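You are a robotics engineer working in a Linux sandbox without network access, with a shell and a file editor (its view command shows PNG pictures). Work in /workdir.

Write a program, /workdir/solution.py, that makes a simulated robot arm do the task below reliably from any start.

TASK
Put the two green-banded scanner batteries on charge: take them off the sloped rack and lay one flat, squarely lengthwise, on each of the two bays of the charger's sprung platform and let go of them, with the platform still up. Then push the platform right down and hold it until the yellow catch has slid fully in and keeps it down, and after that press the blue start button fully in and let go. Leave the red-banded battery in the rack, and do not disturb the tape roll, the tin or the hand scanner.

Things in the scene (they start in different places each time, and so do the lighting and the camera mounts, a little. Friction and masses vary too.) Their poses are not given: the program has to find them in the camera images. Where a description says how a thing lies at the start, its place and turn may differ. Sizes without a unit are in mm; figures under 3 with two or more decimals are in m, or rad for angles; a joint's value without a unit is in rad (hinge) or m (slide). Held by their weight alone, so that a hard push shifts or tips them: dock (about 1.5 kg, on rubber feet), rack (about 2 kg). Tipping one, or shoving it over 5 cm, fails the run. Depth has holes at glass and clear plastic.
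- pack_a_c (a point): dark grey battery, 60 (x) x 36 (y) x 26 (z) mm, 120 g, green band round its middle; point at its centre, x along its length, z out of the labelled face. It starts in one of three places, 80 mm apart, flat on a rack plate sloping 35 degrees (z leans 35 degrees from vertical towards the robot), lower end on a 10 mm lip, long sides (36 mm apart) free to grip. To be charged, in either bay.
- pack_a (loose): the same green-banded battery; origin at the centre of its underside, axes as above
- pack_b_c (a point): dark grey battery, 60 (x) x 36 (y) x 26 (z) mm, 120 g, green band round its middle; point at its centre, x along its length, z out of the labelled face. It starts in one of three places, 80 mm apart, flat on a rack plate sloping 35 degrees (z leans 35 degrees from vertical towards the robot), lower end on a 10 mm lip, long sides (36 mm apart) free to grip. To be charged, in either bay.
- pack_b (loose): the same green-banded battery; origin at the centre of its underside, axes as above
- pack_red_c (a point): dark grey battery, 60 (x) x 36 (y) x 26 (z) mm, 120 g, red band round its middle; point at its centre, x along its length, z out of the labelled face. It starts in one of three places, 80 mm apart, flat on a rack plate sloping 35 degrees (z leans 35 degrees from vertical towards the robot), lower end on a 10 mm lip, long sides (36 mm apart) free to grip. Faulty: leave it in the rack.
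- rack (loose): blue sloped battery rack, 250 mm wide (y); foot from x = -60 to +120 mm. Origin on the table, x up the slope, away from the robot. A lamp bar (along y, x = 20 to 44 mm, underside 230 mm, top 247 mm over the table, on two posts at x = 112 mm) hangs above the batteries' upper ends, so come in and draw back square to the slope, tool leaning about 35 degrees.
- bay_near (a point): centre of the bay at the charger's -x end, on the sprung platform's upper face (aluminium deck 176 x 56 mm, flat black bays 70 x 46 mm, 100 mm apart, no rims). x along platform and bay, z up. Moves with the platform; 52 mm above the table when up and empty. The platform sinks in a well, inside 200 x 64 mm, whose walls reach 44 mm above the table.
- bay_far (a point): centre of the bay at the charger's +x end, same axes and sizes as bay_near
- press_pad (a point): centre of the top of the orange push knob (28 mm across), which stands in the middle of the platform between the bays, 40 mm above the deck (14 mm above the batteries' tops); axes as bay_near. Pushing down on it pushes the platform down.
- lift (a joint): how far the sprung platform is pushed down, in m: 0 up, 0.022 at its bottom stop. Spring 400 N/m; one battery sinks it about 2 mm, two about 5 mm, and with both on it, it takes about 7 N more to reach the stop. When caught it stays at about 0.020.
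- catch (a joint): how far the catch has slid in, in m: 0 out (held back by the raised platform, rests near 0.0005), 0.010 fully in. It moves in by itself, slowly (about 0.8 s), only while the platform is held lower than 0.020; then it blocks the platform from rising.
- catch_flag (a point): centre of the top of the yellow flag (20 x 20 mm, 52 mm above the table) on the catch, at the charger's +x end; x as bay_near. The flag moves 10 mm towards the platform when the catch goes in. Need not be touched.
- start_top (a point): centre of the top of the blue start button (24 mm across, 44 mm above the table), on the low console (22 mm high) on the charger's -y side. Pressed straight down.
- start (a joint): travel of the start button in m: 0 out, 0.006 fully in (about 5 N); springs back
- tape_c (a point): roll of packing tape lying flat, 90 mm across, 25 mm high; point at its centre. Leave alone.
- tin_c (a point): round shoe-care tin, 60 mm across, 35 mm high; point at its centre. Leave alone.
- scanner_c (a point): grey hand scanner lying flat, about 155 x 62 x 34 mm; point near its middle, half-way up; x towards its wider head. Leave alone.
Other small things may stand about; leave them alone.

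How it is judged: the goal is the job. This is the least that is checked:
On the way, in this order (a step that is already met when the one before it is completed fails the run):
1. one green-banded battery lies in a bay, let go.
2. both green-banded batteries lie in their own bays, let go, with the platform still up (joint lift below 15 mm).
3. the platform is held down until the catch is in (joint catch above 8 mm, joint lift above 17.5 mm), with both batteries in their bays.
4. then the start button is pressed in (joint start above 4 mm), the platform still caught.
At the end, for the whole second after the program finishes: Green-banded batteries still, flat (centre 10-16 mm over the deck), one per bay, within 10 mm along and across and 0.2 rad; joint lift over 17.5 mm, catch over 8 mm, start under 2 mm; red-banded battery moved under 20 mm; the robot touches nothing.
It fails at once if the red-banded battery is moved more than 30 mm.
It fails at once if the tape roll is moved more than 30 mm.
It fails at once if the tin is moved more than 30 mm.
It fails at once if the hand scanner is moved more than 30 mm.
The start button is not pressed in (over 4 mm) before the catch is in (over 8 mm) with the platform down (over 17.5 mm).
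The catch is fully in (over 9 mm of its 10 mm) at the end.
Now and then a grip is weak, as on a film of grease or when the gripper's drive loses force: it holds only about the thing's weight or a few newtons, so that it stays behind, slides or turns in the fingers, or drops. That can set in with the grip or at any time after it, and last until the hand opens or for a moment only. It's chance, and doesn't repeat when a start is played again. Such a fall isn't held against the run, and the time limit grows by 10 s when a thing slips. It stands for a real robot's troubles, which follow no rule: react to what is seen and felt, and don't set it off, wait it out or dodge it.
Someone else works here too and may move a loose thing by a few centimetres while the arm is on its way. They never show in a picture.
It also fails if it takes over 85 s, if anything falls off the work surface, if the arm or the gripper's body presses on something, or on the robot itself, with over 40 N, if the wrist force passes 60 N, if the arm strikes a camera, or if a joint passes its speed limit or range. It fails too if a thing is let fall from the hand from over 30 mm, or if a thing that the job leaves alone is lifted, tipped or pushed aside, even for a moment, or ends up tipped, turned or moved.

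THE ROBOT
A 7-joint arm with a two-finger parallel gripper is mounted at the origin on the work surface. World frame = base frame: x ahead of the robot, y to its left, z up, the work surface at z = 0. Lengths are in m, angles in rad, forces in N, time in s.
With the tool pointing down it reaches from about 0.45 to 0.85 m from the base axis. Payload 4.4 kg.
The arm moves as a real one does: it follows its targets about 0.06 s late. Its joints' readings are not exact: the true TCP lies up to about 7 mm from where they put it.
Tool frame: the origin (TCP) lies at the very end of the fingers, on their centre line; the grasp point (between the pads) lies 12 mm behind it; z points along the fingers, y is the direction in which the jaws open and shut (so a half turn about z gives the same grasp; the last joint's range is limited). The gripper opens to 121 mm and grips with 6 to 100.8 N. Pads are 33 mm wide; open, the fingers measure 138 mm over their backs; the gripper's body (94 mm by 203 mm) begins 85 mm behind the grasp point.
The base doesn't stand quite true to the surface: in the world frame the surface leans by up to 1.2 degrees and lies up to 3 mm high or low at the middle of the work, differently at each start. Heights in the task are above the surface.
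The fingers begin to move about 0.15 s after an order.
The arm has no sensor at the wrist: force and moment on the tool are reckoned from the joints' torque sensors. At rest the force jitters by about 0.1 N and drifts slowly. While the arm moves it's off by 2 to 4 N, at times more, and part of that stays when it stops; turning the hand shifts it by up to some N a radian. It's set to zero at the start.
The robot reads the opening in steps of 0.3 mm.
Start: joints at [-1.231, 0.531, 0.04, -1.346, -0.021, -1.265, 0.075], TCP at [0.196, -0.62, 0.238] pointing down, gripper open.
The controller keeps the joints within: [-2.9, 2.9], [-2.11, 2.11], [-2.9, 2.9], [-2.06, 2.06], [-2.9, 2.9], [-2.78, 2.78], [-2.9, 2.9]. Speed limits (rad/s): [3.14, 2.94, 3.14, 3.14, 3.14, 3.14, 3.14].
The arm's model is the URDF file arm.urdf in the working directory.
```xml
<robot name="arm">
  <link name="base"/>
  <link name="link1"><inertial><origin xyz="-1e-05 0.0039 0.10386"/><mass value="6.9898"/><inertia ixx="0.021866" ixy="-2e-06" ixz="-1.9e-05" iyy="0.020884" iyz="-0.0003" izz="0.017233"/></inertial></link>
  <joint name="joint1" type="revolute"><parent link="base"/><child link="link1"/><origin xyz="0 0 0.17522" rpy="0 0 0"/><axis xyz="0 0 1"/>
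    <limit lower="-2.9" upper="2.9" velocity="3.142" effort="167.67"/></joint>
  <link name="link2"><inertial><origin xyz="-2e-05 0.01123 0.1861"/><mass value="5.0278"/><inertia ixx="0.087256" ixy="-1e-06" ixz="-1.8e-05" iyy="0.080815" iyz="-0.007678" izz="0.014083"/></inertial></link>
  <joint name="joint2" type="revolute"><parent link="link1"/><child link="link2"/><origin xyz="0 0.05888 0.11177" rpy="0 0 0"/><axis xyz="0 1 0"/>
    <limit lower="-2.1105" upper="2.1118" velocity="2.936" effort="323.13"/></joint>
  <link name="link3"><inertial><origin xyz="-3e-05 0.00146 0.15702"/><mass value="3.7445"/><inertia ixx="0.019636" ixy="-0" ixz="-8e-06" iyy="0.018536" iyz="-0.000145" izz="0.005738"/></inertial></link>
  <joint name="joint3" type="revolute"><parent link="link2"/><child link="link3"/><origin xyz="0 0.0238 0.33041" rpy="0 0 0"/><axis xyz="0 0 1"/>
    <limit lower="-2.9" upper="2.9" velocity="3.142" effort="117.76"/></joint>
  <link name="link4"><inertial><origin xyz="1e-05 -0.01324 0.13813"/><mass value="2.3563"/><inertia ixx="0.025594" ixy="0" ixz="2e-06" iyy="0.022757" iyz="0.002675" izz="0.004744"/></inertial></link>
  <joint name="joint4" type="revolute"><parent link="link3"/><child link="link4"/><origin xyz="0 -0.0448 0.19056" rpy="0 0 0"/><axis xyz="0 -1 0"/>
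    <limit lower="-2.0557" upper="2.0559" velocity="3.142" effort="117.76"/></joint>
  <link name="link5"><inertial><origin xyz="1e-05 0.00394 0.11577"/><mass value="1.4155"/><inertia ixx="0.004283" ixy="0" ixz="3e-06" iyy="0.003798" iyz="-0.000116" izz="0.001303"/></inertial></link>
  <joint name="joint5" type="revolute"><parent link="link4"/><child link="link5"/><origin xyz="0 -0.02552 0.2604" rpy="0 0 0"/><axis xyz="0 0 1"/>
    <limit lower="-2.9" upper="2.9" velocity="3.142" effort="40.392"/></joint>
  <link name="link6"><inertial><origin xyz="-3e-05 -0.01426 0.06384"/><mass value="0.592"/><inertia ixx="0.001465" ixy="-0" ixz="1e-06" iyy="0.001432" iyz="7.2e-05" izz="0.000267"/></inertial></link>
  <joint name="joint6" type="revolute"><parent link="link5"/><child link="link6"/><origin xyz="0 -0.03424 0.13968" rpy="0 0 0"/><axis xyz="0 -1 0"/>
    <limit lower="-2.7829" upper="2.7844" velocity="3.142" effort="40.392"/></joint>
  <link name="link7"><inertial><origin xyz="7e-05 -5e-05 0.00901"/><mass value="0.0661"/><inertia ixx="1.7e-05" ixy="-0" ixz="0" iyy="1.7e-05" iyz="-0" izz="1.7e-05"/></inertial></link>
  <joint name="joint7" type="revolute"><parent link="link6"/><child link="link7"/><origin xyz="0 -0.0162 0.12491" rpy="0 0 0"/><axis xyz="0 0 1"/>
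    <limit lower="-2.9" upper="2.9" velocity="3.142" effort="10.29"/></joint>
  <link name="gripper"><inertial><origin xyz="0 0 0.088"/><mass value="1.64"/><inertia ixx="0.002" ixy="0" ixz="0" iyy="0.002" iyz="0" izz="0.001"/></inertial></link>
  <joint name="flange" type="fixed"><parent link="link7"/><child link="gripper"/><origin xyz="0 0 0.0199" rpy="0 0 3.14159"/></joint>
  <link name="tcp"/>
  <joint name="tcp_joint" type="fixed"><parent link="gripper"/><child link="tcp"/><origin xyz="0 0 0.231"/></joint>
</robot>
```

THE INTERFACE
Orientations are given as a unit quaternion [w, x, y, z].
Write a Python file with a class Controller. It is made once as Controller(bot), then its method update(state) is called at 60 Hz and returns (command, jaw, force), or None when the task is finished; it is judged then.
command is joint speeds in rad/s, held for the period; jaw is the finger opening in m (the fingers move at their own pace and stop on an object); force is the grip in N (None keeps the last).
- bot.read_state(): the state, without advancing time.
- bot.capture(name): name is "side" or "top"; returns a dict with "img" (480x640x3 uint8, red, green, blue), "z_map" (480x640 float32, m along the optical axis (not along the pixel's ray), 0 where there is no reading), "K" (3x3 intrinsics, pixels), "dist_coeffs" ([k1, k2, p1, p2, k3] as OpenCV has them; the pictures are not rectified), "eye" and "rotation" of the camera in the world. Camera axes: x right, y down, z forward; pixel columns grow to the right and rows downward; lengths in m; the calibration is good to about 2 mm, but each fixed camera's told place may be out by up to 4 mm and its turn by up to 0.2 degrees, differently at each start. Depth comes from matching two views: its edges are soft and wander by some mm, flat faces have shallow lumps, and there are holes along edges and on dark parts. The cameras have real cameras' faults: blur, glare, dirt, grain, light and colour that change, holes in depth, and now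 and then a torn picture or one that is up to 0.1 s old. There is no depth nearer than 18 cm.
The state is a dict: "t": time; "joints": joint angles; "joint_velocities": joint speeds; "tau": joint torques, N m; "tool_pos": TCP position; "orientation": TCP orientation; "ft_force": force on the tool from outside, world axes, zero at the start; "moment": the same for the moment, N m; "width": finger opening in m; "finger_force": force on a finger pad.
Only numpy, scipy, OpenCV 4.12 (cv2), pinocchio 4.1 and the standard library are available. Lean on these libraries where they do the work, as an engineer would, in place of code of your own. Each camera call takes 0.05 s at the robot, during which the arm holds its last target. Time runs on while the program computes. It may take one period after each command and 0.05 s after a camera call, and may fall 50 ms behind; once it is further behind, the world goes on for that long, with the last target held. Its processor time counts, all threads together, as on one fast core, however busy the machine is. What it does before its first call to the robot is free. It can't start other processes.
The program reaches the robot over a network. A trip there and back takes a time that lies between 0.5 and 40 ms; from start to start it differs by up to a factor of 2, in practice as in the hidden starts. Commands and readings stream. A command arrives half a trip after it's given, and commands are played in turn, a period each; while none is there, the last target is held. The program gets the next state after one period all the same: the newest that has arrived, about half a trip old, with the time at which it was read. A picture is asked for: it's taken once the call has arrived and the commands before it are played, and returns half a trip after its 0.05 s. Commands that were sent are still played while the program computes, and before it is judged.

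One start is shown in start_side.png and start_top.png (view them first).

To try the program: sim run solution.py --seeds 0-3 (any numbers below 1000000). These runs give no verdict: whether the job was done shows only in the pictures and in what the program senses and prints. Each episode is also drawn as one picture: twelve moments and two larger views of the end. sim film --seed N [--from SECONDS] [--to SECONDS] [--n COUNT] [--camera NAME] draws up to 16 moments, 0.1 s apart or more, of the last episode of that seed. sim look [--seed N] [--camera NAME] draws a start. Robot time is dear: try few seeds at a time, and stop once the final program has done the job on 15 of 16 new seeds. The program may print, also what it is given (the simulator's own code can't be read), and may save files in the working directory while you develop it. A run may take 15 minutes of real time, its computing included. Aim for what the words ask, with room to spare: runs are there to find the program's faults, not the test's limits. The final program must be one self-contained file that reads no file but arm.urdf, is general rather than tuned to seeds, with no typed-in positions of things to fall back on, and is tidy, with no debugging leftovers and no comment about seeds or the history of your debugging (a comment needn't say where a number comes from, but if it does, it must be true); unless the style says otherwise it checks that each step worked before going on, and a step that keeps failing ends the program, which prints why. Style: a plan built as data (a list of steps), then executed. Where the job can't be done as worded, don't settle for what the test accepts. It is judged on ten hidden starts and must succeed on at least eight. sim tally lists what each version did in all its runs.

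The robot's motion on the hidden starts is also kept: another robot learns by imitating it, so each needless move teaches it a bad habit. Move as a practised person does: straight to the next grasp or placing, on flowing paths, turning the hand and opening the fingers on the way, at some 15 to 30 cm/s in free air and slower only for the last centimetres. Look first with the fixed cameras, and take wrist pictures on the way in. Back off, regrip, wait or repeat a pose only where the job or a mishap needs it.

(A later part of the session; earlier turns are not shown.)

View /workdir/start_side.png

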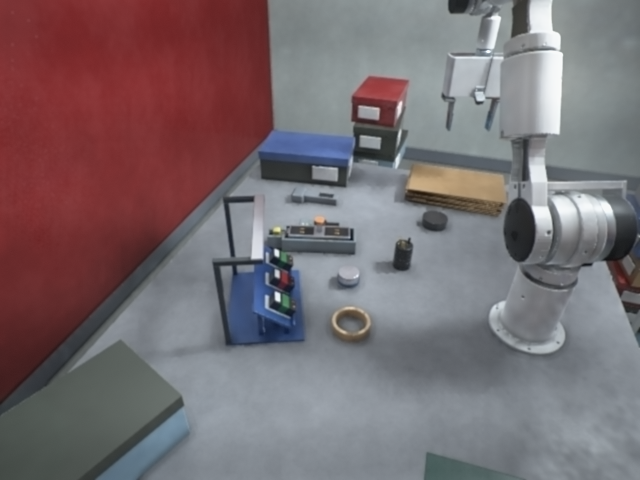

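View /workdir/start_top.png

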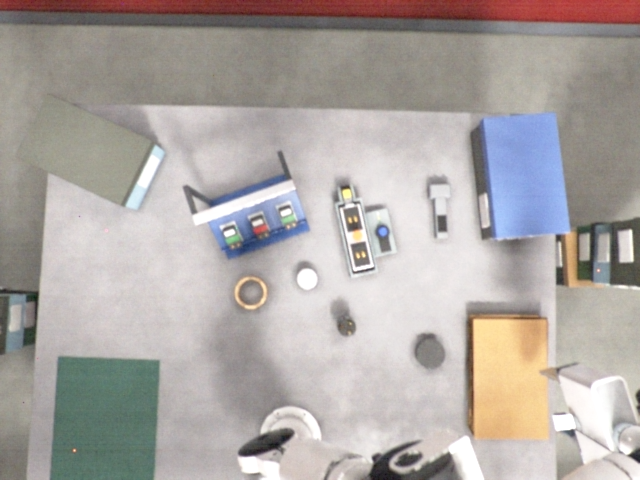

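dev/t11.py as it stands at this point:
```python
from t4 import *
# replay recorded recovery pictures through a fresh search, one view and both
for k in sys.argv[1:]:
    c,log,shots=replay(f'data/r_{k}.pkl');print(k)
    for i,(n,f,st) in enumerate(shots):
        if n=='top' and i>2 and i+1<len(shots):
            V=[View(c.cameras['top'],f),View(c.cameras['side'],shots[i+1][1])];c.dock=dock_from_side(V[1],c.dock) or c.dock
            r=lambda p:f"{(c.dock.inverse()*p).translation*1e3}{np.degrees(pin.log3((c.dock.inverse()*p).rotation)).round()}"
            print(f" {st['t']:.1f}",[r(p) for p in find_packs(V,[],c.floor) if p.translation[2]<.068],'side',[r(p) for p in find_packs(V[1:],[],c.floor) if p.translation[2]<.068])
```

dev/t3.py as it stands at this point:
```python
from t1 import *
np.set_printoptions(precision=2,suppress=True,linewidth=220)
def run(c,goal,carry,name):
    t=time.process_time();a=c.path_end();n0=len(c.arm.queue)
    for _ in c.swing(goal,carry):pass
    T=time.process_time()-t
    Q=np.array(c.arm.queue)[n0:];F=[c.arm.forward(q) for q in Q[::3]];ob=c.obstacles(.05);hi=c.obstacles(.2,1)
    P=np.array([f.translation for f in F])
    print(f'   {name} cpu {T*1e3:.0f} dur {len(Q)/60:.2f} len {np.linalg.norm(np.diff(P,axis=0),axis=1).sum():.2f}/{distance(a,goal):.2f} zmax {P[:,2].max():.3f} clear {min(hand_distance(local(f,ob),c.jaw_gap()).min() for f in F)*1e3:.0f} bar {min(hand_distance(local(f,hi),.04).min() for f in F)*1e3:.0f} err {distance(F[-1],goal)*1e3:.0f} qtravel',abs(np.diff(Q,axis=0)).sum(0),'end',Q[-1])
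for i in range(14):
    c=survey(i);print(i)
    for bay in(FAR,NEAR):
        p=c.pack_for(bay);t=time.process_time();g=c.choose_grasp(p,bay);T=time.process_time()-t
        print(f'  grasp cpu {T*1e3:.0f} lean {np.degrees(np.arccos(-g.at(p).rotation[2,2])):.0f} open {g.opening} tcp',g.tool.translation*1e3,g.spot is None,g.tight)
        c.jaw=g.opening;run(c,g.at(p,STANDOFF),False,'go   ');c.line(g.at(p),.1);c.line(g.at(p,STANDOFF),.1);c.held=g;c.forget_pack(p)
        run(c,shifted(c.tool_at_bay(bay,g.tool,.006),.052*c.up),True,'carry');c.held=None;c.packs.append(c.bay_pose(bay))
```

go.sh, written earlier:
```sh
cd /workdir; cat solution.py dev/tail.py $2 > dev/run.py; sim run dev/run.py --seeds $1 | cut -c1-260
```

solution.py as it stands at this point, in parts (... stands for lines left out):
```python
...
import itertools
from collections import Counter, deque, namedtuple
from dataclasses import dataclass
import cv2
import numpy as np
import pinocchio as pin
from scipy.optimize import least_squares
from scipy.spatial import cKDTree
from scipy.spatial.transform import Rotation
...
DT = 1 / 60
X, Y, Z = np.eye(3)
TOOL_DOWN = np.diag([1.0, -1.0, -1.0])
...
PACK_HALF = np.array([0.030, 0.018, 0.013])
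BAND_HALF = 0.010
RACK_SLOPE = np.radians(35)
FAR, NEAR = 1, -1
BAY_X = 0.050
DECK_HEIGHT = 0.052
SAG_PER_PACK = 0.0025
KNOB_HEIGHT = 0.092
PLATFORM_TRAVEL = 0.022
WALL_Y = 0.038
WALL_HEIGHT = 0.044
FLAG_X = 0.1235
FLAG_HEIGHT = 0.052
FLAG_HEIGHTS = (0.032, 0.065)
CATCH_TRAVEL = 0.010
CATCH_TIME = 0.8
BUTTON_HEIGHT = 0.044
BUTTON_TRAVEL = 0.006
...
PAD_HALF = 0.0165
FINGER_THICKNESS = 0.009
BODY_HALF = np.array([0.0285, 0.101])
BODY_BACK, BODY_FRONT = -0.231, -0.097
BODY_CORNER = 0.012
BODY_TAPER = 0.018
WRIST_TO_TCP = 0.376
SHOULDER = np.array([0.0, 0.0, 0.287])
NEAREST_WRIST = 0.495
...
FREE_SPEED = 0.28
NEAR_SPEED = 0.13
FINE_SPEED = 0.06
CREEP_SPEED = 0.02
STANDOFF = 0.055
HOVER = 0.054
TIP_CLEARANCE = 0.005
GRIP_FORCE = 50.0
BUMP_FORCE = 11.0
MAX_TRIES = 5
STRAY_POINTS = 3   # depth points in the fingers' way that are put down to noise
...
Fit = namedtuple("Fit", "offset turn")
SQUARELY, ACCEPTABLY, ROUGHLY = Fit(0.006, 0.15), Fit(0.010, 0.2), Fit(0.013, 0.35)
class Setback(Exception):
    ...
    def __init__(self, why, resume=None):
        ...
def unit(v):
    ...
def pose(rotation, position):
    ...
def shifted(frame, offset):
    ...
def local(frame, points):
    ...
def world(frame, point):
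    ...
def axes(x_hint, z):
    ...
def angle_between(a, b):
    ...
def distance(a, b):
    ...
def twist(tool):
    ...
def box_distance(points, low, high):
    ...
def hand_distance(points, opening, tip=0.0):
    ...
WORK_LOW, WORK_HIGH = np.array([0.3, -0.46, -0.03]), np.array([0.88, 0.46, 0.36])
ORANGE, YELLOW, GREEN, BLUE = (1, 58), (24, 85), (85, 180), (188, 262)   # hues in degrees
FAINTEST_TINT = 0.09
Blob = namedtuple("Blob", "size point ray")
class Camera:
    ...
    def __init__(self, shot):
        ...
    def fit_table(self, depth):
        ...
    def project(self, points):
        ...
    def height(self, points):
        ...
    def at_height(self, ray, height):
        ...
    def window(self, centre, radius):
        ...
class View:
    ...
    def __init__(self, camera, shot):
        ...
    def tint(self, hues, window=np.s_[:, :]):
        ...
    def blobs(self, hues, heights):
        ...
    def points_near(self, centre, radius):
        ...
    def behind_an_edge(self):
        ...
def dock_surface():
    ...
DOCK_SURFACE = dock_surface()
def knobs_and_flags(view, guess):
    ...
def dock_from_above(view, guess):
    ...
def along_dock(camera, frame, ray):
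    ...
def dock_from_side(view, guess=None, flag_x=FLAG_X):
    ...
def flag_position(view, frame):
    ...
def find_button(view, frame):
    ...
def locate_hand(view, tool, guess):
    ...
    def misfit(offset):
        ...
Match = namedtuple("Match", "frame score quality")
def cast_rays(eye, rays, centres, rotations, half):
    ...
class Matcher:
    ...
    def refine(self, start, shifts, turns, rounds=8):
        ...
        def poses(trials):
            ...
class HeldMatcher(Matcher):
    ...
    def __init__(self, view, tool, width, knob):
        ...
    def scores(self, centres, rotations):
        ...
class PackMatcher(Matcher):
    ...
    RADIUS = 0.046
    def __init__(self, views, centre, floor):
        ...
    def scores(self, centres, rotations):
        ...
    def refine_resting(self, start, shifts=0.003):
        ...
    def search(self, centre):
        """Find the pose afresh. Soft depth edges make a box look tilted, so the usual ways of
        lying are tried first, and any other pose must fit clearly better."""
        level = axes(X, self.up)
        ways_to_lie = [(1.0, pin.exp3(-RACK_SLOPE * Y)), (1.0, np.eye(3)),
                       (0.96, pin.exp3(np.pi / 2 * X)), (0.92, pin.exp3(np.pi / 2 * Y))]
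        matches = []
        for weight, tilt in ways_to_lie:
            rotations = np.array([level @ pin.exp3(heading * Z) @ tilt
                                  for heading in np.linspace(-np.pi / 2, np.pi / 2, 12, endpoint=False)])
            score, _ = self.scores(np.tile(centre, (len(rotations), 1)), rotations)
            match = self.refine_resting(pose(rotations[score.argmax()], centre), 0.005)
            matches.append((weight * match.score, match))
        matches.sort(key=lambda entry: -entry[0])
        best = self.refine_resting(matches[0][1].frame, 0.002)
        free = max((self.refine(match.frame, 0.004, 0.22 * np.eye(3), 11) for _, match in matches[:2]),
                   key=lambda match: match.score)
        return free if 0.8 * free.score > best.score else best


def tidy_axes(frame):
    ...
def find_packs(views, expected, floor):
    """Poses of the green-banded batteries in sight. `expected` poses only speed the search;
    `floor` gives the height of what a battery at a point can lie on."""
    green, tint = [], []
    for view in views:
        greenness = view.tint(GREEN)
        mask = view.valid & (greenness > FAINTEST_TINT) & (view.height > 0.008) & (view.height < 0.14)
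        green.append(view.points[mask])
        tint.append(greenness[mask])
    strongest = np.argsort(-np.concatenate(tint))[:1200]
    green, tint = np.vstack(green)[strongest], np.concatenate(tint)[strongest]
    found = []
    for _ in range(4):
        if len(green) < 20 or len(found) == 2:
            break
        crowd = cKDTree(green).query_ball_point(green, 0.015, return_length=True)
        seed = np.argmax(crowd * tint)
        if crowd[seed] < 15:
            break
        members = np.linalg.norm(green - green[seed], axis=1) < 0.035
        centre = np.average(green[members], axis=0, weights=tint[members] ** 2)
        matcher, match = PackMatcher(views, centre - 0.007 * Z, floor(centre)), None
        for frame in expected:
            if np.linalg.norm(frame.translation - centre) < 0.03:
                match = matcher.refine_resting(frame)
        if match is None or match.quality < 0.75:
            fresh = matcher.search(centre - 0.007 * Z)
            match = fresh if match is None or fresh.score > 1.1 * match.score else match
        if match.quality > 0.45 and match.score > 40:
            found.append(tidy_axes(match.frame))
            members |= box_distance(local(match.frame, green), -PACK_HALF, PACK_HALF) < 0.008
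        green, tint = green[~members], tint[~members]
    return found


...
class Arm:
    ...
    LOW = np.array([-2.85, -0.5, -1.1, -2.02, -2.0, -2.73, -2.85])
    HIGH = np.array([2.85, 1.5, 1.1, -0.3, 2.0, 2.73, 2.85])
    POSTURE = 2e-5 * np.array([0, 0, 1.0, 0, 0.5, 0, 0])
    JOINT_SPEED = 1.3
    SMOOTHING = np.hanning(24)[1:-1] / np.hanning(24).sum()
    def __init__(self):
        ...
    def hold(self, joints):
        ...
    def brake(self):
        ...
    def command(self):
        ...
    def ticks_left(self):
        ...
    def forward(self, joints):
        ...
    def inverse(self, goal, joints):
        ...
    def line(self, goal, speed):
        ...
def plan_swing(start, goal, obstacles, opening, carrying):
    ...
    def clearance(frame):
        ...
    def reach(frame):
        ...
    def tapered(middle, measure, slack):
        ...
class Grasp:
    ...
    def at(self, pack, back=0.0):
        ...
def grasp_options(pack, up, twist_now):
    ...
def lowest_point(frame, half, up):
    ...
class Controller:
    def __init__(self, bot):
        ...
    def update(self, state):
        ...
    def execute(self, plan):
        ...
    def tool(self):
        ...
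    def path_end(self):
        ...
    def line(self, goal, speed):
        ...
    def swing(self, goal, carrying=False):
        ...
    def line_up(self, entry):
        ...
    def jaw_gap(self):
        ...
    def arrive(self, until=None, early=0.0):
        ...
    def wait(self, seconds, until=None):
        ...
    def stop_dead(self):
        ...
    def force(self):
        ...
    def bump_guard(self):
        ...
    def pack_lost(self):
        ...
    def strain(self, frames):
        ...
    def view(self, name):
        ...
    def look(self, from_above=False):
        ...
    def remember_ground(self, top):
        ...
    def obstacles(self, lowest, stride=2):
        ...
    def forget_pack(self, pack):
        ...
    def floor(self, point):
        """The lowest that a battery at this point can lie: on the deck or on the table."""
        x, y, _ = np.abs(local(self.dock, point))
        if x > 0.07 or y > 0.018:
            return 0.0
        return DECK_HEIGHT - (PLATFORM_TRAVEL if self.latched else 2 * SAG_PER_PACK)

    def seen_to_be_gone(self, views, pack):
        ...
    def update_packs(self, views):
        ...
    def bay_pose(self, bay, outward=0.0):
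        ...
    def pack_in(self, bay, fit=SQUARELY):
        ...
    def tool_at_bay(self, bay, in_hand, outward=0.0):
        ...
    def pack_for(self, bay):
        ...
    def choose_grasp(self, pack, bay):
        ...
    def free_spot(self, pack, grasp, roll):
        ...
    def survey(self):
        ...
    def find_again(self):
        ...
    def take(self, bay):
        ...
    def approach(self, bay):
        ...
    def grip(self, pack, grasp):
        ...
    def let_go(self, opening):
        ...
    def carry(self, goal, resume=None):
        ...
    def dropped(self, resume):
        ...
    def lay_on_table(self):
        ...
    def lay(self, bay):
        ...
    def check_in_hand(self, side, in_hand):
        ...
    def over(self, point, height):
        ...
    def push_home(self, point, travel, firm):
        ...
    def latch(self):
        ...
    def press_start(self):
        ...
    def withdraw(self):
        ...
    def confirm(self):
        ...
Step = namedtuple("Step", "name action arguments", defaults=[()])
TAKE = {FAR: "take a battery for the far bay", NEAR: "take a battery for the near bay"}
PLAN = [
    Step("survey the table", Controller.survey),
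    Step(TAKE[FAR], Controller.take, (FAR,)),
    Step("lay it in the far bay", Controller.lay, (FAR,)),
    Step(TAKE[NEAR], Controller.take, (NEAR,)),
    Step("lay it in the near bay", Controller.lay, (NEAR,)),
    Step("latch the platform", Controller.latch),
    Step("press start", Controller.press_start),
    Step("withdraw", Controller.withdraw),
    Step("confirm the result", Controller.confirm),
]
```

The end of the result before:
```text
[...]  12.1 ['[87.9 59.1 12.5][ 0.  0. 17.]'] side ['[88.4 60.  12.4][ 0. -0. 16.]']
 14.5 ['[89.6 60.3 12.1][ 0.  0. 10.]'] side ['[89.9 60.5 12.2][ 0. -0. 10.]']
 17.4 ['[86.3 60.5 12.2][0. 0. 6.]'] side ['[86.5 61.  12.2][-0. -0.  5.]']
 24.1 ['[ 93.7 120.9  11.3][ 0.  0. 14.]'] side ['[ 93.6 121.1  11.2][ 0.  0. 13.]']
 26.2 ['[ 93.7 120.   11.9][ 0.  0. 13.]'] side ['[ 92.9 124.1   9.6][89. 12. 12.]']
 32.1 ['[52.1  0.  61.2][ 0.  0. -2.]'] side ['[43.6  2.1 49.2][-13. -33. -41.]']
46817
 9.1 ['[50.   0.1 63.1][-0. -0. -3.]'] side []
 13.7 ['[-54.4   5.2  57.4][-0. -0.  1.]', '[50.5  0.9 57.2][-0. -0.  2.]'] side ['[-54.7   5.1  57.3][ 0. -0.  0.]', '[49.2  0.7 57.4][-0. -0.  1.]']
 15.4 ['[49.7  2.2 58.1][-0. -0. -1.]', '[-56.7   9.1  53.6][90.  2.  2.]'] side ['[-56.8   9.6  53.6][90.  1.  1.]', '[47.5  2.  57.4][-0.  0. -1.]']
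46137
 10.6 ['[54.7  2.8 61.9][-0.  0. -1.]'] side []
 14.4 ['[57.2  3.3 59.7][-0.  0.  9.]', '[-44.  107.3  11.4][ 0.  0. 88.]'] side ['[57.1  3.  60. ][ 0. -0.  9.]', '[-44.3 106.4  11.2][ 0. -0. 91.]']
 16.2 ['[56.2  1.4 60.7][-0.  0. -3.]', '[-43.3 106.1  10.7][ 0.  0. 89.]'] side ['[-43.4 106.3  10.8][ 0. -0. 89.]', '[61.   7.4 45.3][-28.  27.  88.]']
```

```bash
cd /workdir; python3 - <<'E'
s=open('solution.py').read()
def rep(a,b):
    global s
    assert s.count(a)==1,(s.count(a),a)
    s=s.replace(a,b)
rep("(0.96, pin.exp3(np.pi / 2 * X)), (0.92,","(0.93, pin.exp3(np.pi / 2 * X)), (0.85,")
rep("fresh.score > 1.1 * match.score","fresh.score > 1.2 * match.score")
rep('''        x, y, _ = np.abs(local(self.dock, point))
        if x > 0.07 or y > 0.018:''','''        x, y, z = np.abs(local(self.dock, point))
        if x > 0.075 or y > 0.03 or z < 0.035:''')
open('solution.py','w').write(s)
E
export OMP_NUM_THREADS=1; python3 dev/t11.py 44981 44165 44838 47659 46817 | cut -c1-200; python3 dev/t3.py > /tmp/o; grep grasp /tmp/o | paste - - ;  grep -v grasp /tmp/o | awk 'NF>5{print $1,$7,$9,$11,$13,$15}' | paste - - - -
time bash dev/go.sh 26-28,30,31 dev/drop.py
```

```text
44981
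 10.7 ['[49.8  0.7 61.7][ 0. -0. -3.]'] side []
 14.6 ['[51.6  2.  62.2][ 0. -0.  1.]', '[-41.1 117.6  14.2][ 86. -30. -30.]'] side ['[51.3  1.8 62.3][-0. -0. -1.]', '[-41.  117.6  14.4][ 86. -30. -30.]']
 15.7 ['[49.2  1.9 61.2][ 0. -0. -1.]', '[-40.5 116.7  16.4][ 86. -31. -31.]'] side ['[-39.7 115.9  15.9][ 87. -29. -29.]']
 21.7 ['[ 77.7 145.9  11. ][  0.  -0. -38.]'] side ['[ 77.2 147.   10.5][ -0.  -0. -39.]']
 24.2 ['[49.4  0.3 61.1][ 0. -0. -2.]', '[ 82.4 143.2  10.1][  0.  -0. -45.]'] side ['[45.2  2.7 60.1][0. 0. 6.]', '[ 82.3 142.7  10.3][  0.   0. -42.]']
44165
 7.1 ['[57.  97.9 15.1][-89.  17. -16.]'] side ['[56.7 97.9 14.8][-89.  16. -16.]']
 8.1 ['[56.7 99.3 15.1][-89.  13. -13.]'] side ['[57.3 99.3 15.4][-89.  13. -13.]']
 13.7 ['[212.5  88.5  13.3][  0.   0. -27.]'] side ['[211.7  89.7  13.1][ -0.   0. -25.]']
 16.1 ['[213.8  86.4  13.4][  0.   0. -29.]'] side ['[213.9  85.5  13.6][ -0.  -0. -12.]']
 22.2 ['[51.8  0.9 61.3][0. 0. 0.]'] side []
44838
 10.6 ['[52.   0.2 61.9][0. 0. 3.]'] side []
 14.5 ['[46.8  0.9 61.7][0. 0. 0.]', '[-30.7 159.3  16.9][-90.  -9.   9.]'] side ['[-30.8 159.4  16.8][-90.  -9.   9.]', '[46.3  1.4 61.8][ 0. -0. -1.]']
 16.9 ['[-30.6 159.   15.9][-90.  -9.   9.]', '[46.1  3.  62.5][0. 0. 6.]'] side ['[-29.7 159.2  15.8][-90. -10.  10.]', '[46.   7.3 61.2][-90.  -3.   3.]']
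 24.6 ['[-10.  143.1  11.5][ 0.  0. 10.]', '[46.9  0.5 61.2][0. 0. 2.]'] side ['[ -9.7 143.   12.6][ 0.  0. 10.]']
 25.8 ['[46.8  0.1 61.6][0. 0. 3.]', '[ -8.5 143.8  11.8][0. 0. 8.]'] side ['[ -8.6 143.9  11.9][ 0.  0. 10.]']
47659
 7.5 ['[82.1 61.8 12.7][ 0.  0. 10.]'] side ['[83.1 61.6 12.7][ 0. -0. 13.]']
 9.6 ['[88.1 51.  11.8][ 0.  0. 59.]'] side ['[90.2 61.9 11.5][ 0.  0. 11.]']
 12.1 ['[87.9 59.1 12.5][ 0.  0. 17.]'] side ['[88.4 60.  12.4][ 0. -0. 16.]']
 14.5 ['[89.6 60.3 12.1][ 0.  0. 10.]'] side ['[89.9 60.5 12.2][ 0. -0. 10.]']
 17.4 ['[86.3 60.5 12.2][0. 0. 6.]'] side ['[86.5 61.  12.2][-0. -0.  5.]']
 24.1 ['[ 93.7 120.9  11.3][ 0.  0. 14.]'] side ['[ 93.6 121.1  11.2][ 0.  0. 13.]']
 26.2 ['[ 93.7 120.   11.9][ 0.  0. 13.]'] side ['[ 93.8 119.6  11.9][ 0. -0. 14.]']
 32.1 ['[52.1  0.  61.2][ 0.  0. -2.]'] side ['[51.4  6.3 61.4][90.  7.  7.]']
46817
 9.1 ['[50.   0.1 63.1][-0. -0. -3.]'] side []
 13.7 ['[-54.4   5.2  57.4][-0. -0.  1.]', '[50.5  0.9 57.2][-0. -0.  2.]'] side ['[-54.7   5.1  57.3][ 0. -0.  0.]', '[49.2  0.7 57.4][-0. -0.  1.]']
 15.4 ['[49.7  2.2 58.1][-0. -0. -1.]', '[-56.4   4.4  58.1][-0. -0.  7.]'] side ['[-56.6   4.9  57.9][-0. -0.  5.]', '[47.5  2.  57.4][-0.  0. -1.]']
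  grasp cpu 52 lean 29 open 0.066 tcp [ 0.    0.   -6.56] True False	  grasp cpu 32 lean 34 open 0.066 tcp [ 0.  0. -8.] True False
  grasp cpu 60 lean 30 open 0.066 tcp [ 0.    0.   -6.56] True False	  grasp cpu 47 lean 30 open 0.066 tcp [ 0.    0.   -6.56] True False
  grasp cpu 53 lean 26 open 0.066 tcp [ 0.    0.   -5.13] True False	  grasp cpu 57 lean 26 open 0.066 tcp [ 0.    0.   -5.13] True False
  grasp cpu 49 lean 31 open 0.066 tcp [ 0.    0.   -6.56] True False	  grasp cpu 42 lean 31 open 0.066 tcp [ 0.    0.   -6.56] True False
  grasp cpu 64 lean 25 open 0.066 tcp [ 0.    0.   -5.13] True False	  grasp cpu 39 lean 35 open 0.066 tcp [ 0.  0. -8.] True False
  grasp cpu 36 lean 34 open 0.066 tcp [ 0.  0. -8.] True False	  grasp cpu 36 lean 34 open 0.066 tcp [ 0.  0. -8.] True False
  grasp cpu 81 lean 21 open 0.066 tcp [ 0.    0.   -3.73] True False	  grasp cpu 74 lean 21 open 0.066 tcp [ 0.    0.   -3.73] True False
  grasp cpu 49 lean 29 open 0.066 tcp [ 0.    0.   -6.56] True False	  grasp cpu 44 lean 29 open 0.066 tcp [ 0.    0.   -6.56] True False
  grasp cpu 45 lean 30 open 0.066 tcp [ 0.    0.   -6.56] True False	  grasp cpu 44 lean 30 open 0.066 tcp [ 0.    0.   -6.56] True False
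  grasp cpu 49 lean 24 open 0.066 tcp [ 0.    0.   -5.13] True False	  grasp cpu 67 lean 19 open 0.066 tcp [ 0.    0.   -3.73] True False
  grasp cpu 59 lean 24 open 0.066 tcp [ 0.    0.   -5.13] True False	  grasp cpu 74 lean 19 open 0.066 tcp [ 0.    0.   -3.73] True False
  grasp cpu 55 lean 25 open 0.066 tcp [ 0.    0.   -5.13] True False	  grasp cpu 45 lean 30 open 0.066 tcp [ 0.    0.   -6.56] True False
  grasp cpu 54 lean 31 open 0.066 tcp [ 0.    0.   -6.56] True False	  grasp cpu 47 lean 31 open 0.066 tcp [ 0.    0.   -6.56] True False
  grasp cpu 50 lean 29 open 0.066 tcp [ 0.    0.   -6.56] True False	  grasp cpu 36 lean 34 open 0.066 tcp [ 0.  0. -8.] True False
go 0.80/0.81 0.238 36 84 0	carry 0.21/0.21 0.130 30 84 4	go 0.36/0.37 0.133 32 92 2	carry 0.42/0.41 0.157 27 92 2
go 0.95/0.93 0.238 37 85 4	carry 0.39/0.39 0.137 32 85 0	go 0.45/0.46 0.138 31 86 2	carry 0.45/0.45 0.137 28 86 0
go 0.80/0.80 0.238 37 76 0	carry 0.30/0.30 0.140 36 72 2	go 0.37/0.37 0.141 37 68 4	carry 0.40/0.39 0.163 29 72 2
go 0.93/0.92 0.238 37 81 4	carry 0.36/0.36 0.136 31 61 0	go 0.44/0.44 0.138 31 58 2	carry 0.42/0.43 0.137 29 78 2
go 0.81/0.81 0.238 35 77 0	carry 0.24/0.24 0.138 30 43 2	go 0.39/0.40 0.139 35 41 4	carry 0.41/0.41 0.137 27 88 4
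go 0.85/0.86 0.238 39 91 4	carry 0.31/0.31 0.134 32 90 2	go 0.46/0.46 0.134 30 93 2	carry 0.46/0.46 0.133 29 94 2
go 0.94/0.93 0.238 37 66 4	carry 0.34/0.34 0.146 35 53 0	go 0.41/0.42 0.145 34 52 0	carry 0.39/0.39 0.144 31 68 4
go 0.83/0.84 0.238 40 90 4	carry 0.24/0.24 0.141 35 88 4	go 0.38/0.38 0.142 36 84 0	carry 0.41/0.40 0.166 28 86 2
go 0.86/0.86 0.238 38 89 4	carry 0.20/0.20 0.131 36 88 2	go 0.25/0.25 0.136 37 85 4	carry 0.34/0.32 0.160 26 85 2
go 0.89/0.87 0.238 39 81 4	carry 0.37/0.37 0.131 36 79 2	go 0.44/0.45 0.132 37 71 2	carry 0.46/0.46 0.132 27 72 2
go 0.76/0.76 0.238 35 78 0	carry 0.22/0.22 0.132 31 42 0	go 0.30/0.30 0.137 34 39 0	carry 0.27/0.27 0.138 31 69 4
go 0.94/0.93 0.238 34 64 4	carry 0.47/0.46 0.136 27 40 0	go 0.57/0.54 0.200 36 36 2	carry 0.51/0.51 0.133 31 59 0
go 0.84/0.84 0.238 35 87 4	carry 0.24/0.23 0.141 31 86 0	go 0.31/0.31 0.141 37 87 0	carry 0.35/0.33 0.164 29 88 4
go 0.92/0.92 0.238 35 80 4	carry 0.34/0.32 0.135 25 39 4	go 0.43/0.40 0.160 31 32 0	carry 0.39/0.39 0.134 29 87 0
seed 26: ran (36.81 s, 0.44 s of it while the program computed)
  peaks (forces smoothed over 0.04 s; joint_speed as a share of its limit): {'wrist_N': 23.49, 'joint_speed': 0.44}
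  printed:
    [0.01]   grasp lean 30 open 0.066 [ 0.   0.  -6.6] direct 
    [3.88] look offset [-1.1 -2.7 -1.4] dock [ 495.5 -248.6   -2.6] 6.4
    [3.88]   packs ['[206.  413.4  76.8] rot[  1.  -35.    3.3] d1', '[205.8 333.1  75.9] rot[  0.8 -35.    2.6] d1']
    DROP planned at 6.27 1.31
    6.8 s, lay it in the far bay: the battery slipped out of the fingers
    [7.43] look offset [-1.7  0.1  0.5] dock [ 496.1 -249.2   -2.6] 7.0
    [7.43]   packs ['[209.9 412.   76.5] rot[  0.8 -34.8   2.3] d0', '[84.  55.9 12.5] rot[ 0.   0.2 -0.1] d383']
    [7.43]   grasp lean 0 open 0.090 [ 0.  0. -8.] RELAY TIGHT
    [9.30] look offset [-3.7  1.8 -1.2] dock [ 495.7 -248.3   -2.6] 7.0
    [9.30]   packs ['[209.8 411.1  76.2] rot[  0.8 -34.8   2.2] d0', '[84.  56.5 11.8] rot[ 0.   0.2 -3.9] d2']
    [13.32] look offset [-2.3  1.2 -0.9] dock [ 495.  -248.7   -2.6] 6.3
    14.8 s, take a battery for the far bay: the battery lay awkwardly and was put down for a new grip
    [16.05] look offset [-1.4  0.7 -1.3] dock [ 494.7 -249.2   -2.6] 5.6
    [16.05]   packs ['[201.2 416.6  76.6] rot[  1.2 -34.8   3.5] d0', '[ 87.8 118.   11.1] rot[ 0.   0.2 -3.3] d326']
    [16.05]   grasp lean 0 open 0.066 [ 0.  0. -8.] direct 
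    [17.78] look offset [-2.9 -0.8 -0.8] dock [ 494.7 -249.2   -2.6] 5.6
    [17.78]   packs ['[201.4 416.4  75.3] rot[ -0.1 -34.8  -0.5] d1', '[ 89.2 118.1  13. ] rot[ 0.   0.2 -0.5] d2']
    [20.28] look offset [-1.4 -0.4 -0.3] dock [ 496.3 -248.4   -2.6] 6.0
    [20.28]   in hand [0.4 0.  0. ] rot[0. 0. 0.]
    [21.27]   grasp lean 35 open 0.066 [ 0.  0. -8.] direct 
    [23.70] look offset [ 0.  -3.7 -1.1] dock [ 495.5 -248.2   -2.6] 6.3
    [23.70]   packs ['[50.7  2.4 60.9] rot[-0.  -0.2  0.7] d3', '[205.1 413.7  75.9] rot[  1.  -35.    3.1] d0']
    [27.71] look offset [-1.7  0.6 -0.7] dock [ 498.2 -248.2   -2.6] 6.6
    [27.71]   in hand [0.9 0.  0. ] rot[0. 0. 0.]
    [29.69] look offset [-1.7  1.4 -2.5] dock [ 495.5 -248.9   -2.6] 6.5
    [29.69]   packs ['[-46.8   1.7  55.9] rot[0.  0.  0.5] d5', '[50.7  2.1 59.6] rot[ 0.  -0.   0.6] d1']
    [31.16]   push depth error 0.4
    [34.23]   push depth error 0.5
    [35.41] look offset [-1.1  0.9 -1.3] dock [ 495.7 -248.9   -2.6] 6.0
    [35.41]   packs ['[-48.8  -1.7  40.9] rot[ 0.   0.  -1.8] d4', '[52.2  2.9 44.6] rot[ 0.  -0.   0.5] d2']
    Batteries on charge after 35.4 s.
    /workdir/data/r_47659.pkl
seed 27: ran (23.05 s, 0.29 s of it while the program computed)
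  peaks (forces smoothed over 0.04 s; joint_speed as a share of its limit): {'wrist_N': 24.65, 'joint_speed': 0.43}; upsets: ['dock was moved 32 mm at 1.9 s']
  printed:
    [0.01]   grasp lean 26 open 0.066 [ 0.   0.  -5.1] direct 
    [3.90] look offset [-5.  -0.  -2.5] dock [ 502.7 -162.4   -0.1] -5.3
    [3.90]   packs ['[ 57.8 412.4  76.4] rot[  4.4 -34.8  14.1] d0', '[ 90.2 256.4  77.3] rot[  3.3 -34.9  10.4] d1']
    DROP planned at 6.56 1.54
    [7.10] look offset [-9.4  1.8 -1.9] dock [ 503.3 -160.7   -0. ] -5.8
    [7.10]   in hand [0. 0. 0.] rot[0. 0. 0.]
    7.1 s, lay it in the far bay: the battery slipped out of the fingers
    [7.93] look offset [-10.1   1.4  -0.4] dock [ 503.  -160.4   -0. ] -6.0
    [7.93]   packs ['[ 51.9 410.8  76.2] rot[  4.1 -34.9  13.5] d1', '[52.4 -3.3 60.9] rot[-0.2 -0.1 -2.1] d415']
    [7.93]   grasp lean 31 open 0.066 [ 0.   0.  -6.6] direct 
    [10.15] look offset [-4.8 -2.2 -2.4] dock [ 502.8 -162.5   -0.1] -5.2
    [10.15]   packs ['[ 58.5 412.5  76.4] rot[  3.9 -34.9  12.4] d1', '[54.8 -2.5 61.9] rot[ 0.  -0.   3.9] d3']
    [13.97] look offset [-8.6  2.2 -0.9] dock [ 503.2 -160.4   -0. ] -5.4
    [13.97]   in hand [2.1 0.  0. ] rot[0. 0. 0.]
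    [15.95] look offset [-8.9  2.2 -1.6] dock [ 503.2 -161.    -0. ] -4.6
    [15.95]   packs ['[-52.5   3.6  58.4] rot[ 0.  -0.  -1.3] d3', '[50.5 -3.2 59.4] rot[-0.2 -0.1  2.1] d5']
    [17.43]   push depth error 0.8
    [20.52]   push depth error 1.1
    [21.69] look offset [-7.9  4.5 -0.3] dock [ 501.5 -160.    -0. ] -5.6
    [21.69]   packs ['[-50.1   0.3  44. ] rot[ 0.  -0.  -1.7] d2', '[54.5 -3.5 43.5] rot[-0.2 -0.  -1.2] d2']
    Batteries on charge after 21.7 s.
    /workdir/data/r_42830.pkl
seed 28: ran (22.4 s, 0.28 s of it while the program computed)
  peaks (forces smoothed over 0.04 s; joint_speed as a share of its limit): {'wrist_N': 23.66, 'joint_speed': 0.44}
  printed:
    [0.02]   grasp lean 31 open 0.066 [ 0.   0.  -6.6] direct 
    [3.90] look offset [-4.2  2.2  0. ] dock [ 515.9 -107.4    2.9] -13.4
    [3.90]   packs ['[ 61.2 295.4  78.3] rot[ 14.1 -33.1  44.6] d0', '[118.9 238.6  74.7] rot[ 14.4 -33.   45.6] d1']
    DROP planned at 7.26 2.2
    [7.03] look offset [-7.2  1.3  0.6] dock [ 515.9 -107.5    2.9] -14.7
    [7.03]   in hand [4.4 0.  0. ] rot[0. 0. 0.]
    [8.02]   grasp lean 31 open 0.066 [ 0.   0.  -6.6] direct 
    [9.88] look offset [-3.7  1.5  0.2] dock [ 516.1 -107.6    2.9] -13.4
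    [9.88]   packs ['[ 60.7 294.8  77.9] rot[ 13.8 -33.1  43.7] d1', '[53.2 -0.8 60.4] rot[-0.  -0.1 -5. ] d3']
    [13.22] look offset [-6.3  3.8 -0.9] dock [ 516.4 -107.7    2.9] -13.2
    [13.22]   in hand [4.3 0.  0. ] rot[0. 0. 0.]
    [15.18] look offset [-7.3  2.6 -0.9] dock [ 516.3 -107.3    2.9] -13.6
    [15.18]   packs ['[-51.8  -1.6  58.2] rot[ 0.  -0.   0.9] d2', '[52.1 -0.1 57.7] rot[-0.   0.  -6.3] d3']
    [16.73]   push depth error 1.0
    [19.84]   push depth error 1.3
    [21.04] look offset [-7.3  3.2  0.5] dock [ 516.1 -106.9    2.9] -14.2
    [21.04]   packs ['[-51.6  -1.9  43.2] rot[ 0.  -0.   3.7] d1', '[52.2  1.3 44.1] rot[-0.   0.  -2.9] d2']
    Batteries on charge after 21.0 s.
    /workdir/data/r_45320.pkl
seed 30: ran (50.94 s, 0.89 s of it while the program computed)
  peaks (forces smoothed over 0.04 s; joint_speed as a share of its limit): {'wrist_N': 7.18, 'joint_speed': 0.42}
  printed:
    [0.02]   grasp lean 26 open 0.066 [ 0.   0.  -5.1] direct 
    [3.94] look offset [ 1.3 -2.2  1.9] dock [ 573.1 -161.     4.2] 2.9
    [3.94]   packs ['[ 55.9 415.4  77.2] rot[ -0.8 -35.   -2.6] d1', '[ 53.2 334.   76.9] rot[  0.3 -35.    0.9] d1']
    [7.33] look offset [-1.8  1.2  1.9] dock [ 572.2 -159.5    4.1] 3.8
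    [7.33]   in hand [3.6 0.  0. ] rot[0. 0. 0.]
    [8.29]   grasp lean 31 open 0.066 [ 0.   0.  -6.6] direct 
    [10.72] look offset [ 1.6 -3.5  2.1] dock [ 573.4 -161.3    4.2] 3.0
    [10.72]   packs ['[ 56.7 414.9  77.6] rot[ -0.5 -35.   -1.6] d1', '[50.   1.4 61.4] rot[-0.1  0.   0.1] d2']
    DROP planned at 13.47 1.69
    14.0 s, lay it in the near bay: the battery slipped out of the fingers
    [14.64] look offset [-1.8  2.1  3.1] dock [ 573.4 -159.7    4.2] 3.0
    [14.64]   packs ['[49.8 -0.3 61.4] rot[0.  0.  0.2] UNSEEN']
    [16.32] look offset [  0.4   1.8 -19.3] dock [ 573.6 -160.8    4.2] 2.7
    [16.32]   packs ['[48.7  3.2 63.4] rot[-0.1  0.  -0.7] d3', '[-35.1  57.4  12.1] rot[-0.  -0.  -0.2] d113']
    [16.32]   grasp lean 11 open 0.090 [ 0.   0.  -5.1] RELAY TIGHT
    [18.44] look offset [ 0.7  1.8 -0.9] dock [ 573.  -160.3    4.2] 3.1
    [18.44]   packs ['[49.6  1.4 63.3] rot[ 0.  0. -1.] d1', '[-34.2  57.1  12.2] rot[ 0.1 -0.  -0.6] UNSEEN']
    [18.57] look offset [0.3 2.  1.9] dock [ 573.  -160.3    4.2] 3.1
    [18.57]   packs ['[49.9  0.3 62.6] rot[0.  0.  0.5] d1', '[-34.2  57.1  12.2] rot[ 0.1 -0.  -0.6] UNSEEN']
    [22.91] look offset [0.1 1.4 2.4] dock [ 573.  -160.3    4.2] 3.1
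    24.4 s, take a battery for the near bay: the battery lay awkwardly and was put down for a new grip
    [25.62] look offset [0.5 1.1 2.3] dock [ 573.  -160.3    4.2] 3.1
    [25.62]   packs ['[50.   0.3 61.9] rot[ 0.   0.  -0.6] d1']
    [27.69] look offset [  0.9   2.  -20.7] dock [ 573.5 -159.9    4.2] 3.1
    [27.69]   packs ['[49.1  0.2 62.3] rot[-0.1  0.  -0.3] d1', '[-32.3 118.3  11.2] rot[0.  0.  0.4] d153']
    [27.69]   grasp lean 1 open 0.066 [ 0.  0. -8.] direct 
    [29.62] look offset [-2.   0.7 -3. ] dock [ 573.5 -159.9    4.2] 3.1
    [29.62]   packs ['[48.7  0.5 62.7] rot[-0.1  0.  -0.8] d1', '[-32.3 118.3  11.2] rot[0.  0.  0.4] UNSEEN']
    [29.75] look offset [-1.4  0.7  2.4] dock [ 573.5 -159.9    4.2] 3.1
    [29.75]   packs ['[48.   0.1 62.7] rot[-0.1  0.   1.9] d1', '[-32.3 118.3  11.2] rot[0.  0.  0.4] UNSEEN']
    [32.62] look offset [-0.8  1.4  3.3] dock [ 573.2 -159.6    4.1] 4.0
    [32.62]   in hand [-2.1  0.   0. ] rot[0. 0. 0.]
    [34.58] look offset [-1.5  1.4  2.9] dock [ 574.8 -160.6    4.2] 3.6
    [34.58]   packs ['[46.7  0.4 62.7] rot[-0.  -0.   1.5] UNSEEN', '[-52.5   0.8  60. ] rot[-0.  -0.   0.4] UNSEEN']
    [34.73] look offset [-1.8  1.6  2.9] dock [ 574.1 -159.2    4.2] 3.6
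    [34.73]   packs ['[47.2 -1.1 62.7] rot[-0.  -0.   1.5] UNSEEN', '[-52.   -0.7  60. ] rot[-0.  -0.   0.4] UNSEEN']
    34.7 s, latch the platform: a battery does not lie square in its bay
    [35.16] look offset [-1.4  1.7  3. ] dock [ 574.5 -160.4    4.2] 3.8
    [35.16]   packs []
    [36.80] look offset [  1.2   1.8 -19.5] dock [ 572.9 -161.7    4.2] 3.8
    [36.80]   packs ['[50.4  2.6 59.6] rot[ 0.   0.  -1.4] d9000', '[-49.7   0.3  59.6] rot[ 0.  -0.  -4.6] d9000']
    [38.28] look offset [-1.3  1.8 -2.6] dock [ 574.4 -160.3    4.2] 3.5
    [38.28]   packs ['[48.7  1.4 59.6] rot[ 0.1 -0.  -1.2] UNSEEN', '[-51.3  -1.3  59.6] rot[ 0.1 -0.  -4.3] UNSEEN']
    [38.43] look offset [-0.1  1.   3.2] dock [ 574.4 -160.1    4.2] 3.4
    [38.43]   packs ['[48.7  1.2 59.6] rot[ 0.1 -0.  -1.1] UNSEEN', '[-51.4  -1.7  59.6] rot[ 0.1 -0.  -4.2] UNSEEN']
    38.4 s, latch the platform: a battery does not lie square in its bay
    [38.86] look offset [-1.7  1.9  3.4] dock [ 573.7 -159.4    4.2] 3.5
    [38.86]   packs []
    [40.50] look offset [  0.    2.  -19.5] dock [ 573.1 -160.8    4.2] 2.7
    [40.50]   packs ['[49.9  2.7 60.3] rot[0.  0.  0.2] d9000', '[-50.6   0.7  60.3] rot[0.  0.  0.7] d9000']
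    [41.98] look offset [-1.1  1.3 -1.7] dock [ 573.7 -160.     4.2] 4.0
    [41.98]   packs ['[49.2  0.6 60.3] rot[ 0.1 -0.  -1.2] UNSEEN', '[-51.3   1.   60.3] rot[ 0.1 -0.  -0.7] UNSEEN']
    [42.12] look offset [-1.3  1.9  2.5] dock [ 574.  -160.3    4.2] 3.3
    [42.12]   packs ['[48.9  1.6 60.3] rot[ 0.1 -0.  -0.4] UNSEEN', '[-51.6   0.7  60.3] rot[ 0.1 -0.   0.1] UNSEEN']
    42.1 s, latch the platform: a battery does not lie square in its bay
    [42.55] look offset [-1.5  2.4  3.1] dock [ 574.2 -159.6    4.2] 3.8
    [42.55]   packs []
    [44.19] look offset [  0.5   1.9 -19.2] dock [ 573.5 -160.5    4.2] 2.5
    [44.19]   packs ['[49.8  1.8 58.9] rot[-0.   0.  -2.3] d9000', '[-51.   -0.2  59.8] rot[ 0.  -0.  -5.6] d9000']
    [45.66] look offset [-0.9  1.9 -1.3] dock [ 574.2 -160.3    4.2] 3.4
    [45.66]   packs ['[49.1  0.8 58.9] rot[ 0.1 -0.  -3.1] UNSEEN', '[-51.8   0.2  59.8] rot[ 0.1 -0.  -6.4] UNSEEN']
    [45.81] look offset [-1.5  2.7  3.1] dock [ 574.2 -160.9    4.2] 3.1
    [45.81]   packs ['[49.1  1.7 58.9] rot[ 0.1 -0.  -2.8] UNSEEN', '[-51.7   0.6  59.8] rot[ 0.1 -0.  -6.1] UNSEEN']
    45.8 s, latch the platform: a battery does not lie square in its bay
    [46.23] look offset [-1.4  2.8  2.3] dock [ 574.3 -161.     4.2] 2.7
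    [46.23]   packs []
    [47.88] look offset [  0.1   2.6 -10.8] dock [ 573.6 -161.1    4.2] 2.9
    [47.88]   packs ['[-50.4  -0.3  59.4] rot[ 0.  -0.  -3.6] d9000', '[48.7  3.  59.1] rot[-0.   0.  -1.3] d9000']
    [49.38] look offset [-1.4  2.2  2.8] dock [ 574.  -160.3    4.2] 3.5
    [49.38]   packs ['[-50.8  -0.6  59.4] rot[ 0.1 -0.  -4.3] UNSEEN', '[48.3  1.6 59.1] rot[ 0.1 -0.  -1.9] UNSEEN']
    [49.53] look offset [-1.5  1.3  3. ] dock [ 574.  -160.1    4.2] 3.3
    [49.53]   packs ['[-50.9  -1.   59.4] rot[ 0.1 -0.  -4.1] UNSEEN', '[48.3  1.5 59.1] rot[ 0.1 -0.  -1.8] UNSEEN']
    49.5 s, latch the platform: a battery does not lie square in its bay
    Giving up: 'latch the platform' failed 5 times.
    /workdir/data/r_43135.pkl
seed 31: ran (22.0 s, 0.23 s of it while the program computed)
  peaks (forces smoothed over 0.04 s; joint_speed as a share of its limit): {'wrist_N': 23.81, 'joint_speed': 0.41}; upsets: ['dock was moved 18 mm at 2.1 s']
  printed:
    [0.02]   grasp lean 31 open 0.066 [ 0.   0.  -6.6] direct 
    [3.83] look offset [-5.7 -2.4  1. ] dock [ 520.4 -140.4    2.1] -0.6
    [3.83]   packs ['[129.6 301.2  75.2] rot[  5.1 -34.7  16.1] d1', '[148.8 222.8  75. ] rot[  3.7 -34.9  11.7] d1']
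    DROP planned at 6.53 1.55
    [6.87] look offset [-7.5 -1.5  1.9] dock [ 521.2 -140.4    2. ] -0.6
    6.9 s: the battery has turned in the fingers
    [6.87]   in hand [ 10.    0.  -23.2] rot[0. 0. 0.]
    7.2 s, lay it in the far bay: the battery slipped out of the fingers
    [8.03] look offset [-8.3 -0.8  1.8] dock [ 521.5 -140.1    2. ] -1.1
    [8.03]   packs ['[126.7 301.3  76.3] rot[  5.2 -35.   15.9] d1', '[55.   3.3 61.9] rot[ 0.2 -0.2 -0.7] d307']
    [8.03]   grasp lean 31 open 0.066 [ 0.   0.  -6.6] direct 
    [9.71] look offset [-6.3 -3.3  1.5] dock [ 520.4 -140.9    2. ] -0.4
    [9.71]   packs ['[131.2 300.8  76.3] rot[  4.3 -34.8  13.5] d2', '[55.1  2.7 60.7] rot[0. 0. 0.] d2']
    [13.02] look offset [-6.9 -0.8  0.3] dock [ 522.2 -140.6    2. ] -1.4
    [13.02]   in hand [-3.2  0.   0. ] rot[0. 0. 0.]
    [14.98] look offset [-7.6 -1.   1.1] dock [ 520.5 -140.4    2. ] -1.7
    [14.98]   packs ['[-47.9   0.1  55.6] rot[-0.   0.  -4.3] d5', '[54.4  5.  57.2] rot[ 0.2 -0.3 -7.9] d4']
    [16.43]   push depth error 0.4
    [19.47]   push depth error 0.7
    [20.64] look offset [-6.9  0.5  2.1] dock [ 519.6 -140.9    2. ] -1.6
    [20.64]   packs ['[-47.9   0.9  44.2] rot[ 0.   0.  -3.9] d4', '[52.8  3.4 46.2] rot[ 0.2 -0.3 -1.8] d5']
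    Batteries on charge after 20.6 s.
    /workdir/data/r_42013.pkl
seed 26 drawn, picture: /workdir/pics/film_83_26.png
seed 27 drawn, picture: /workdir/pics/film_83_27.png
seed 28 drawn, picture: /workdir/pics/film_83_28.png
seed 30 drawn, picture: /workdir/pics/film_83_30.png
seed 31 drawn, picture: /workdir/pics/film_83_31.png
5 run

real	3m51.429s
user	0m0.100s
sys	0m0.040s
```

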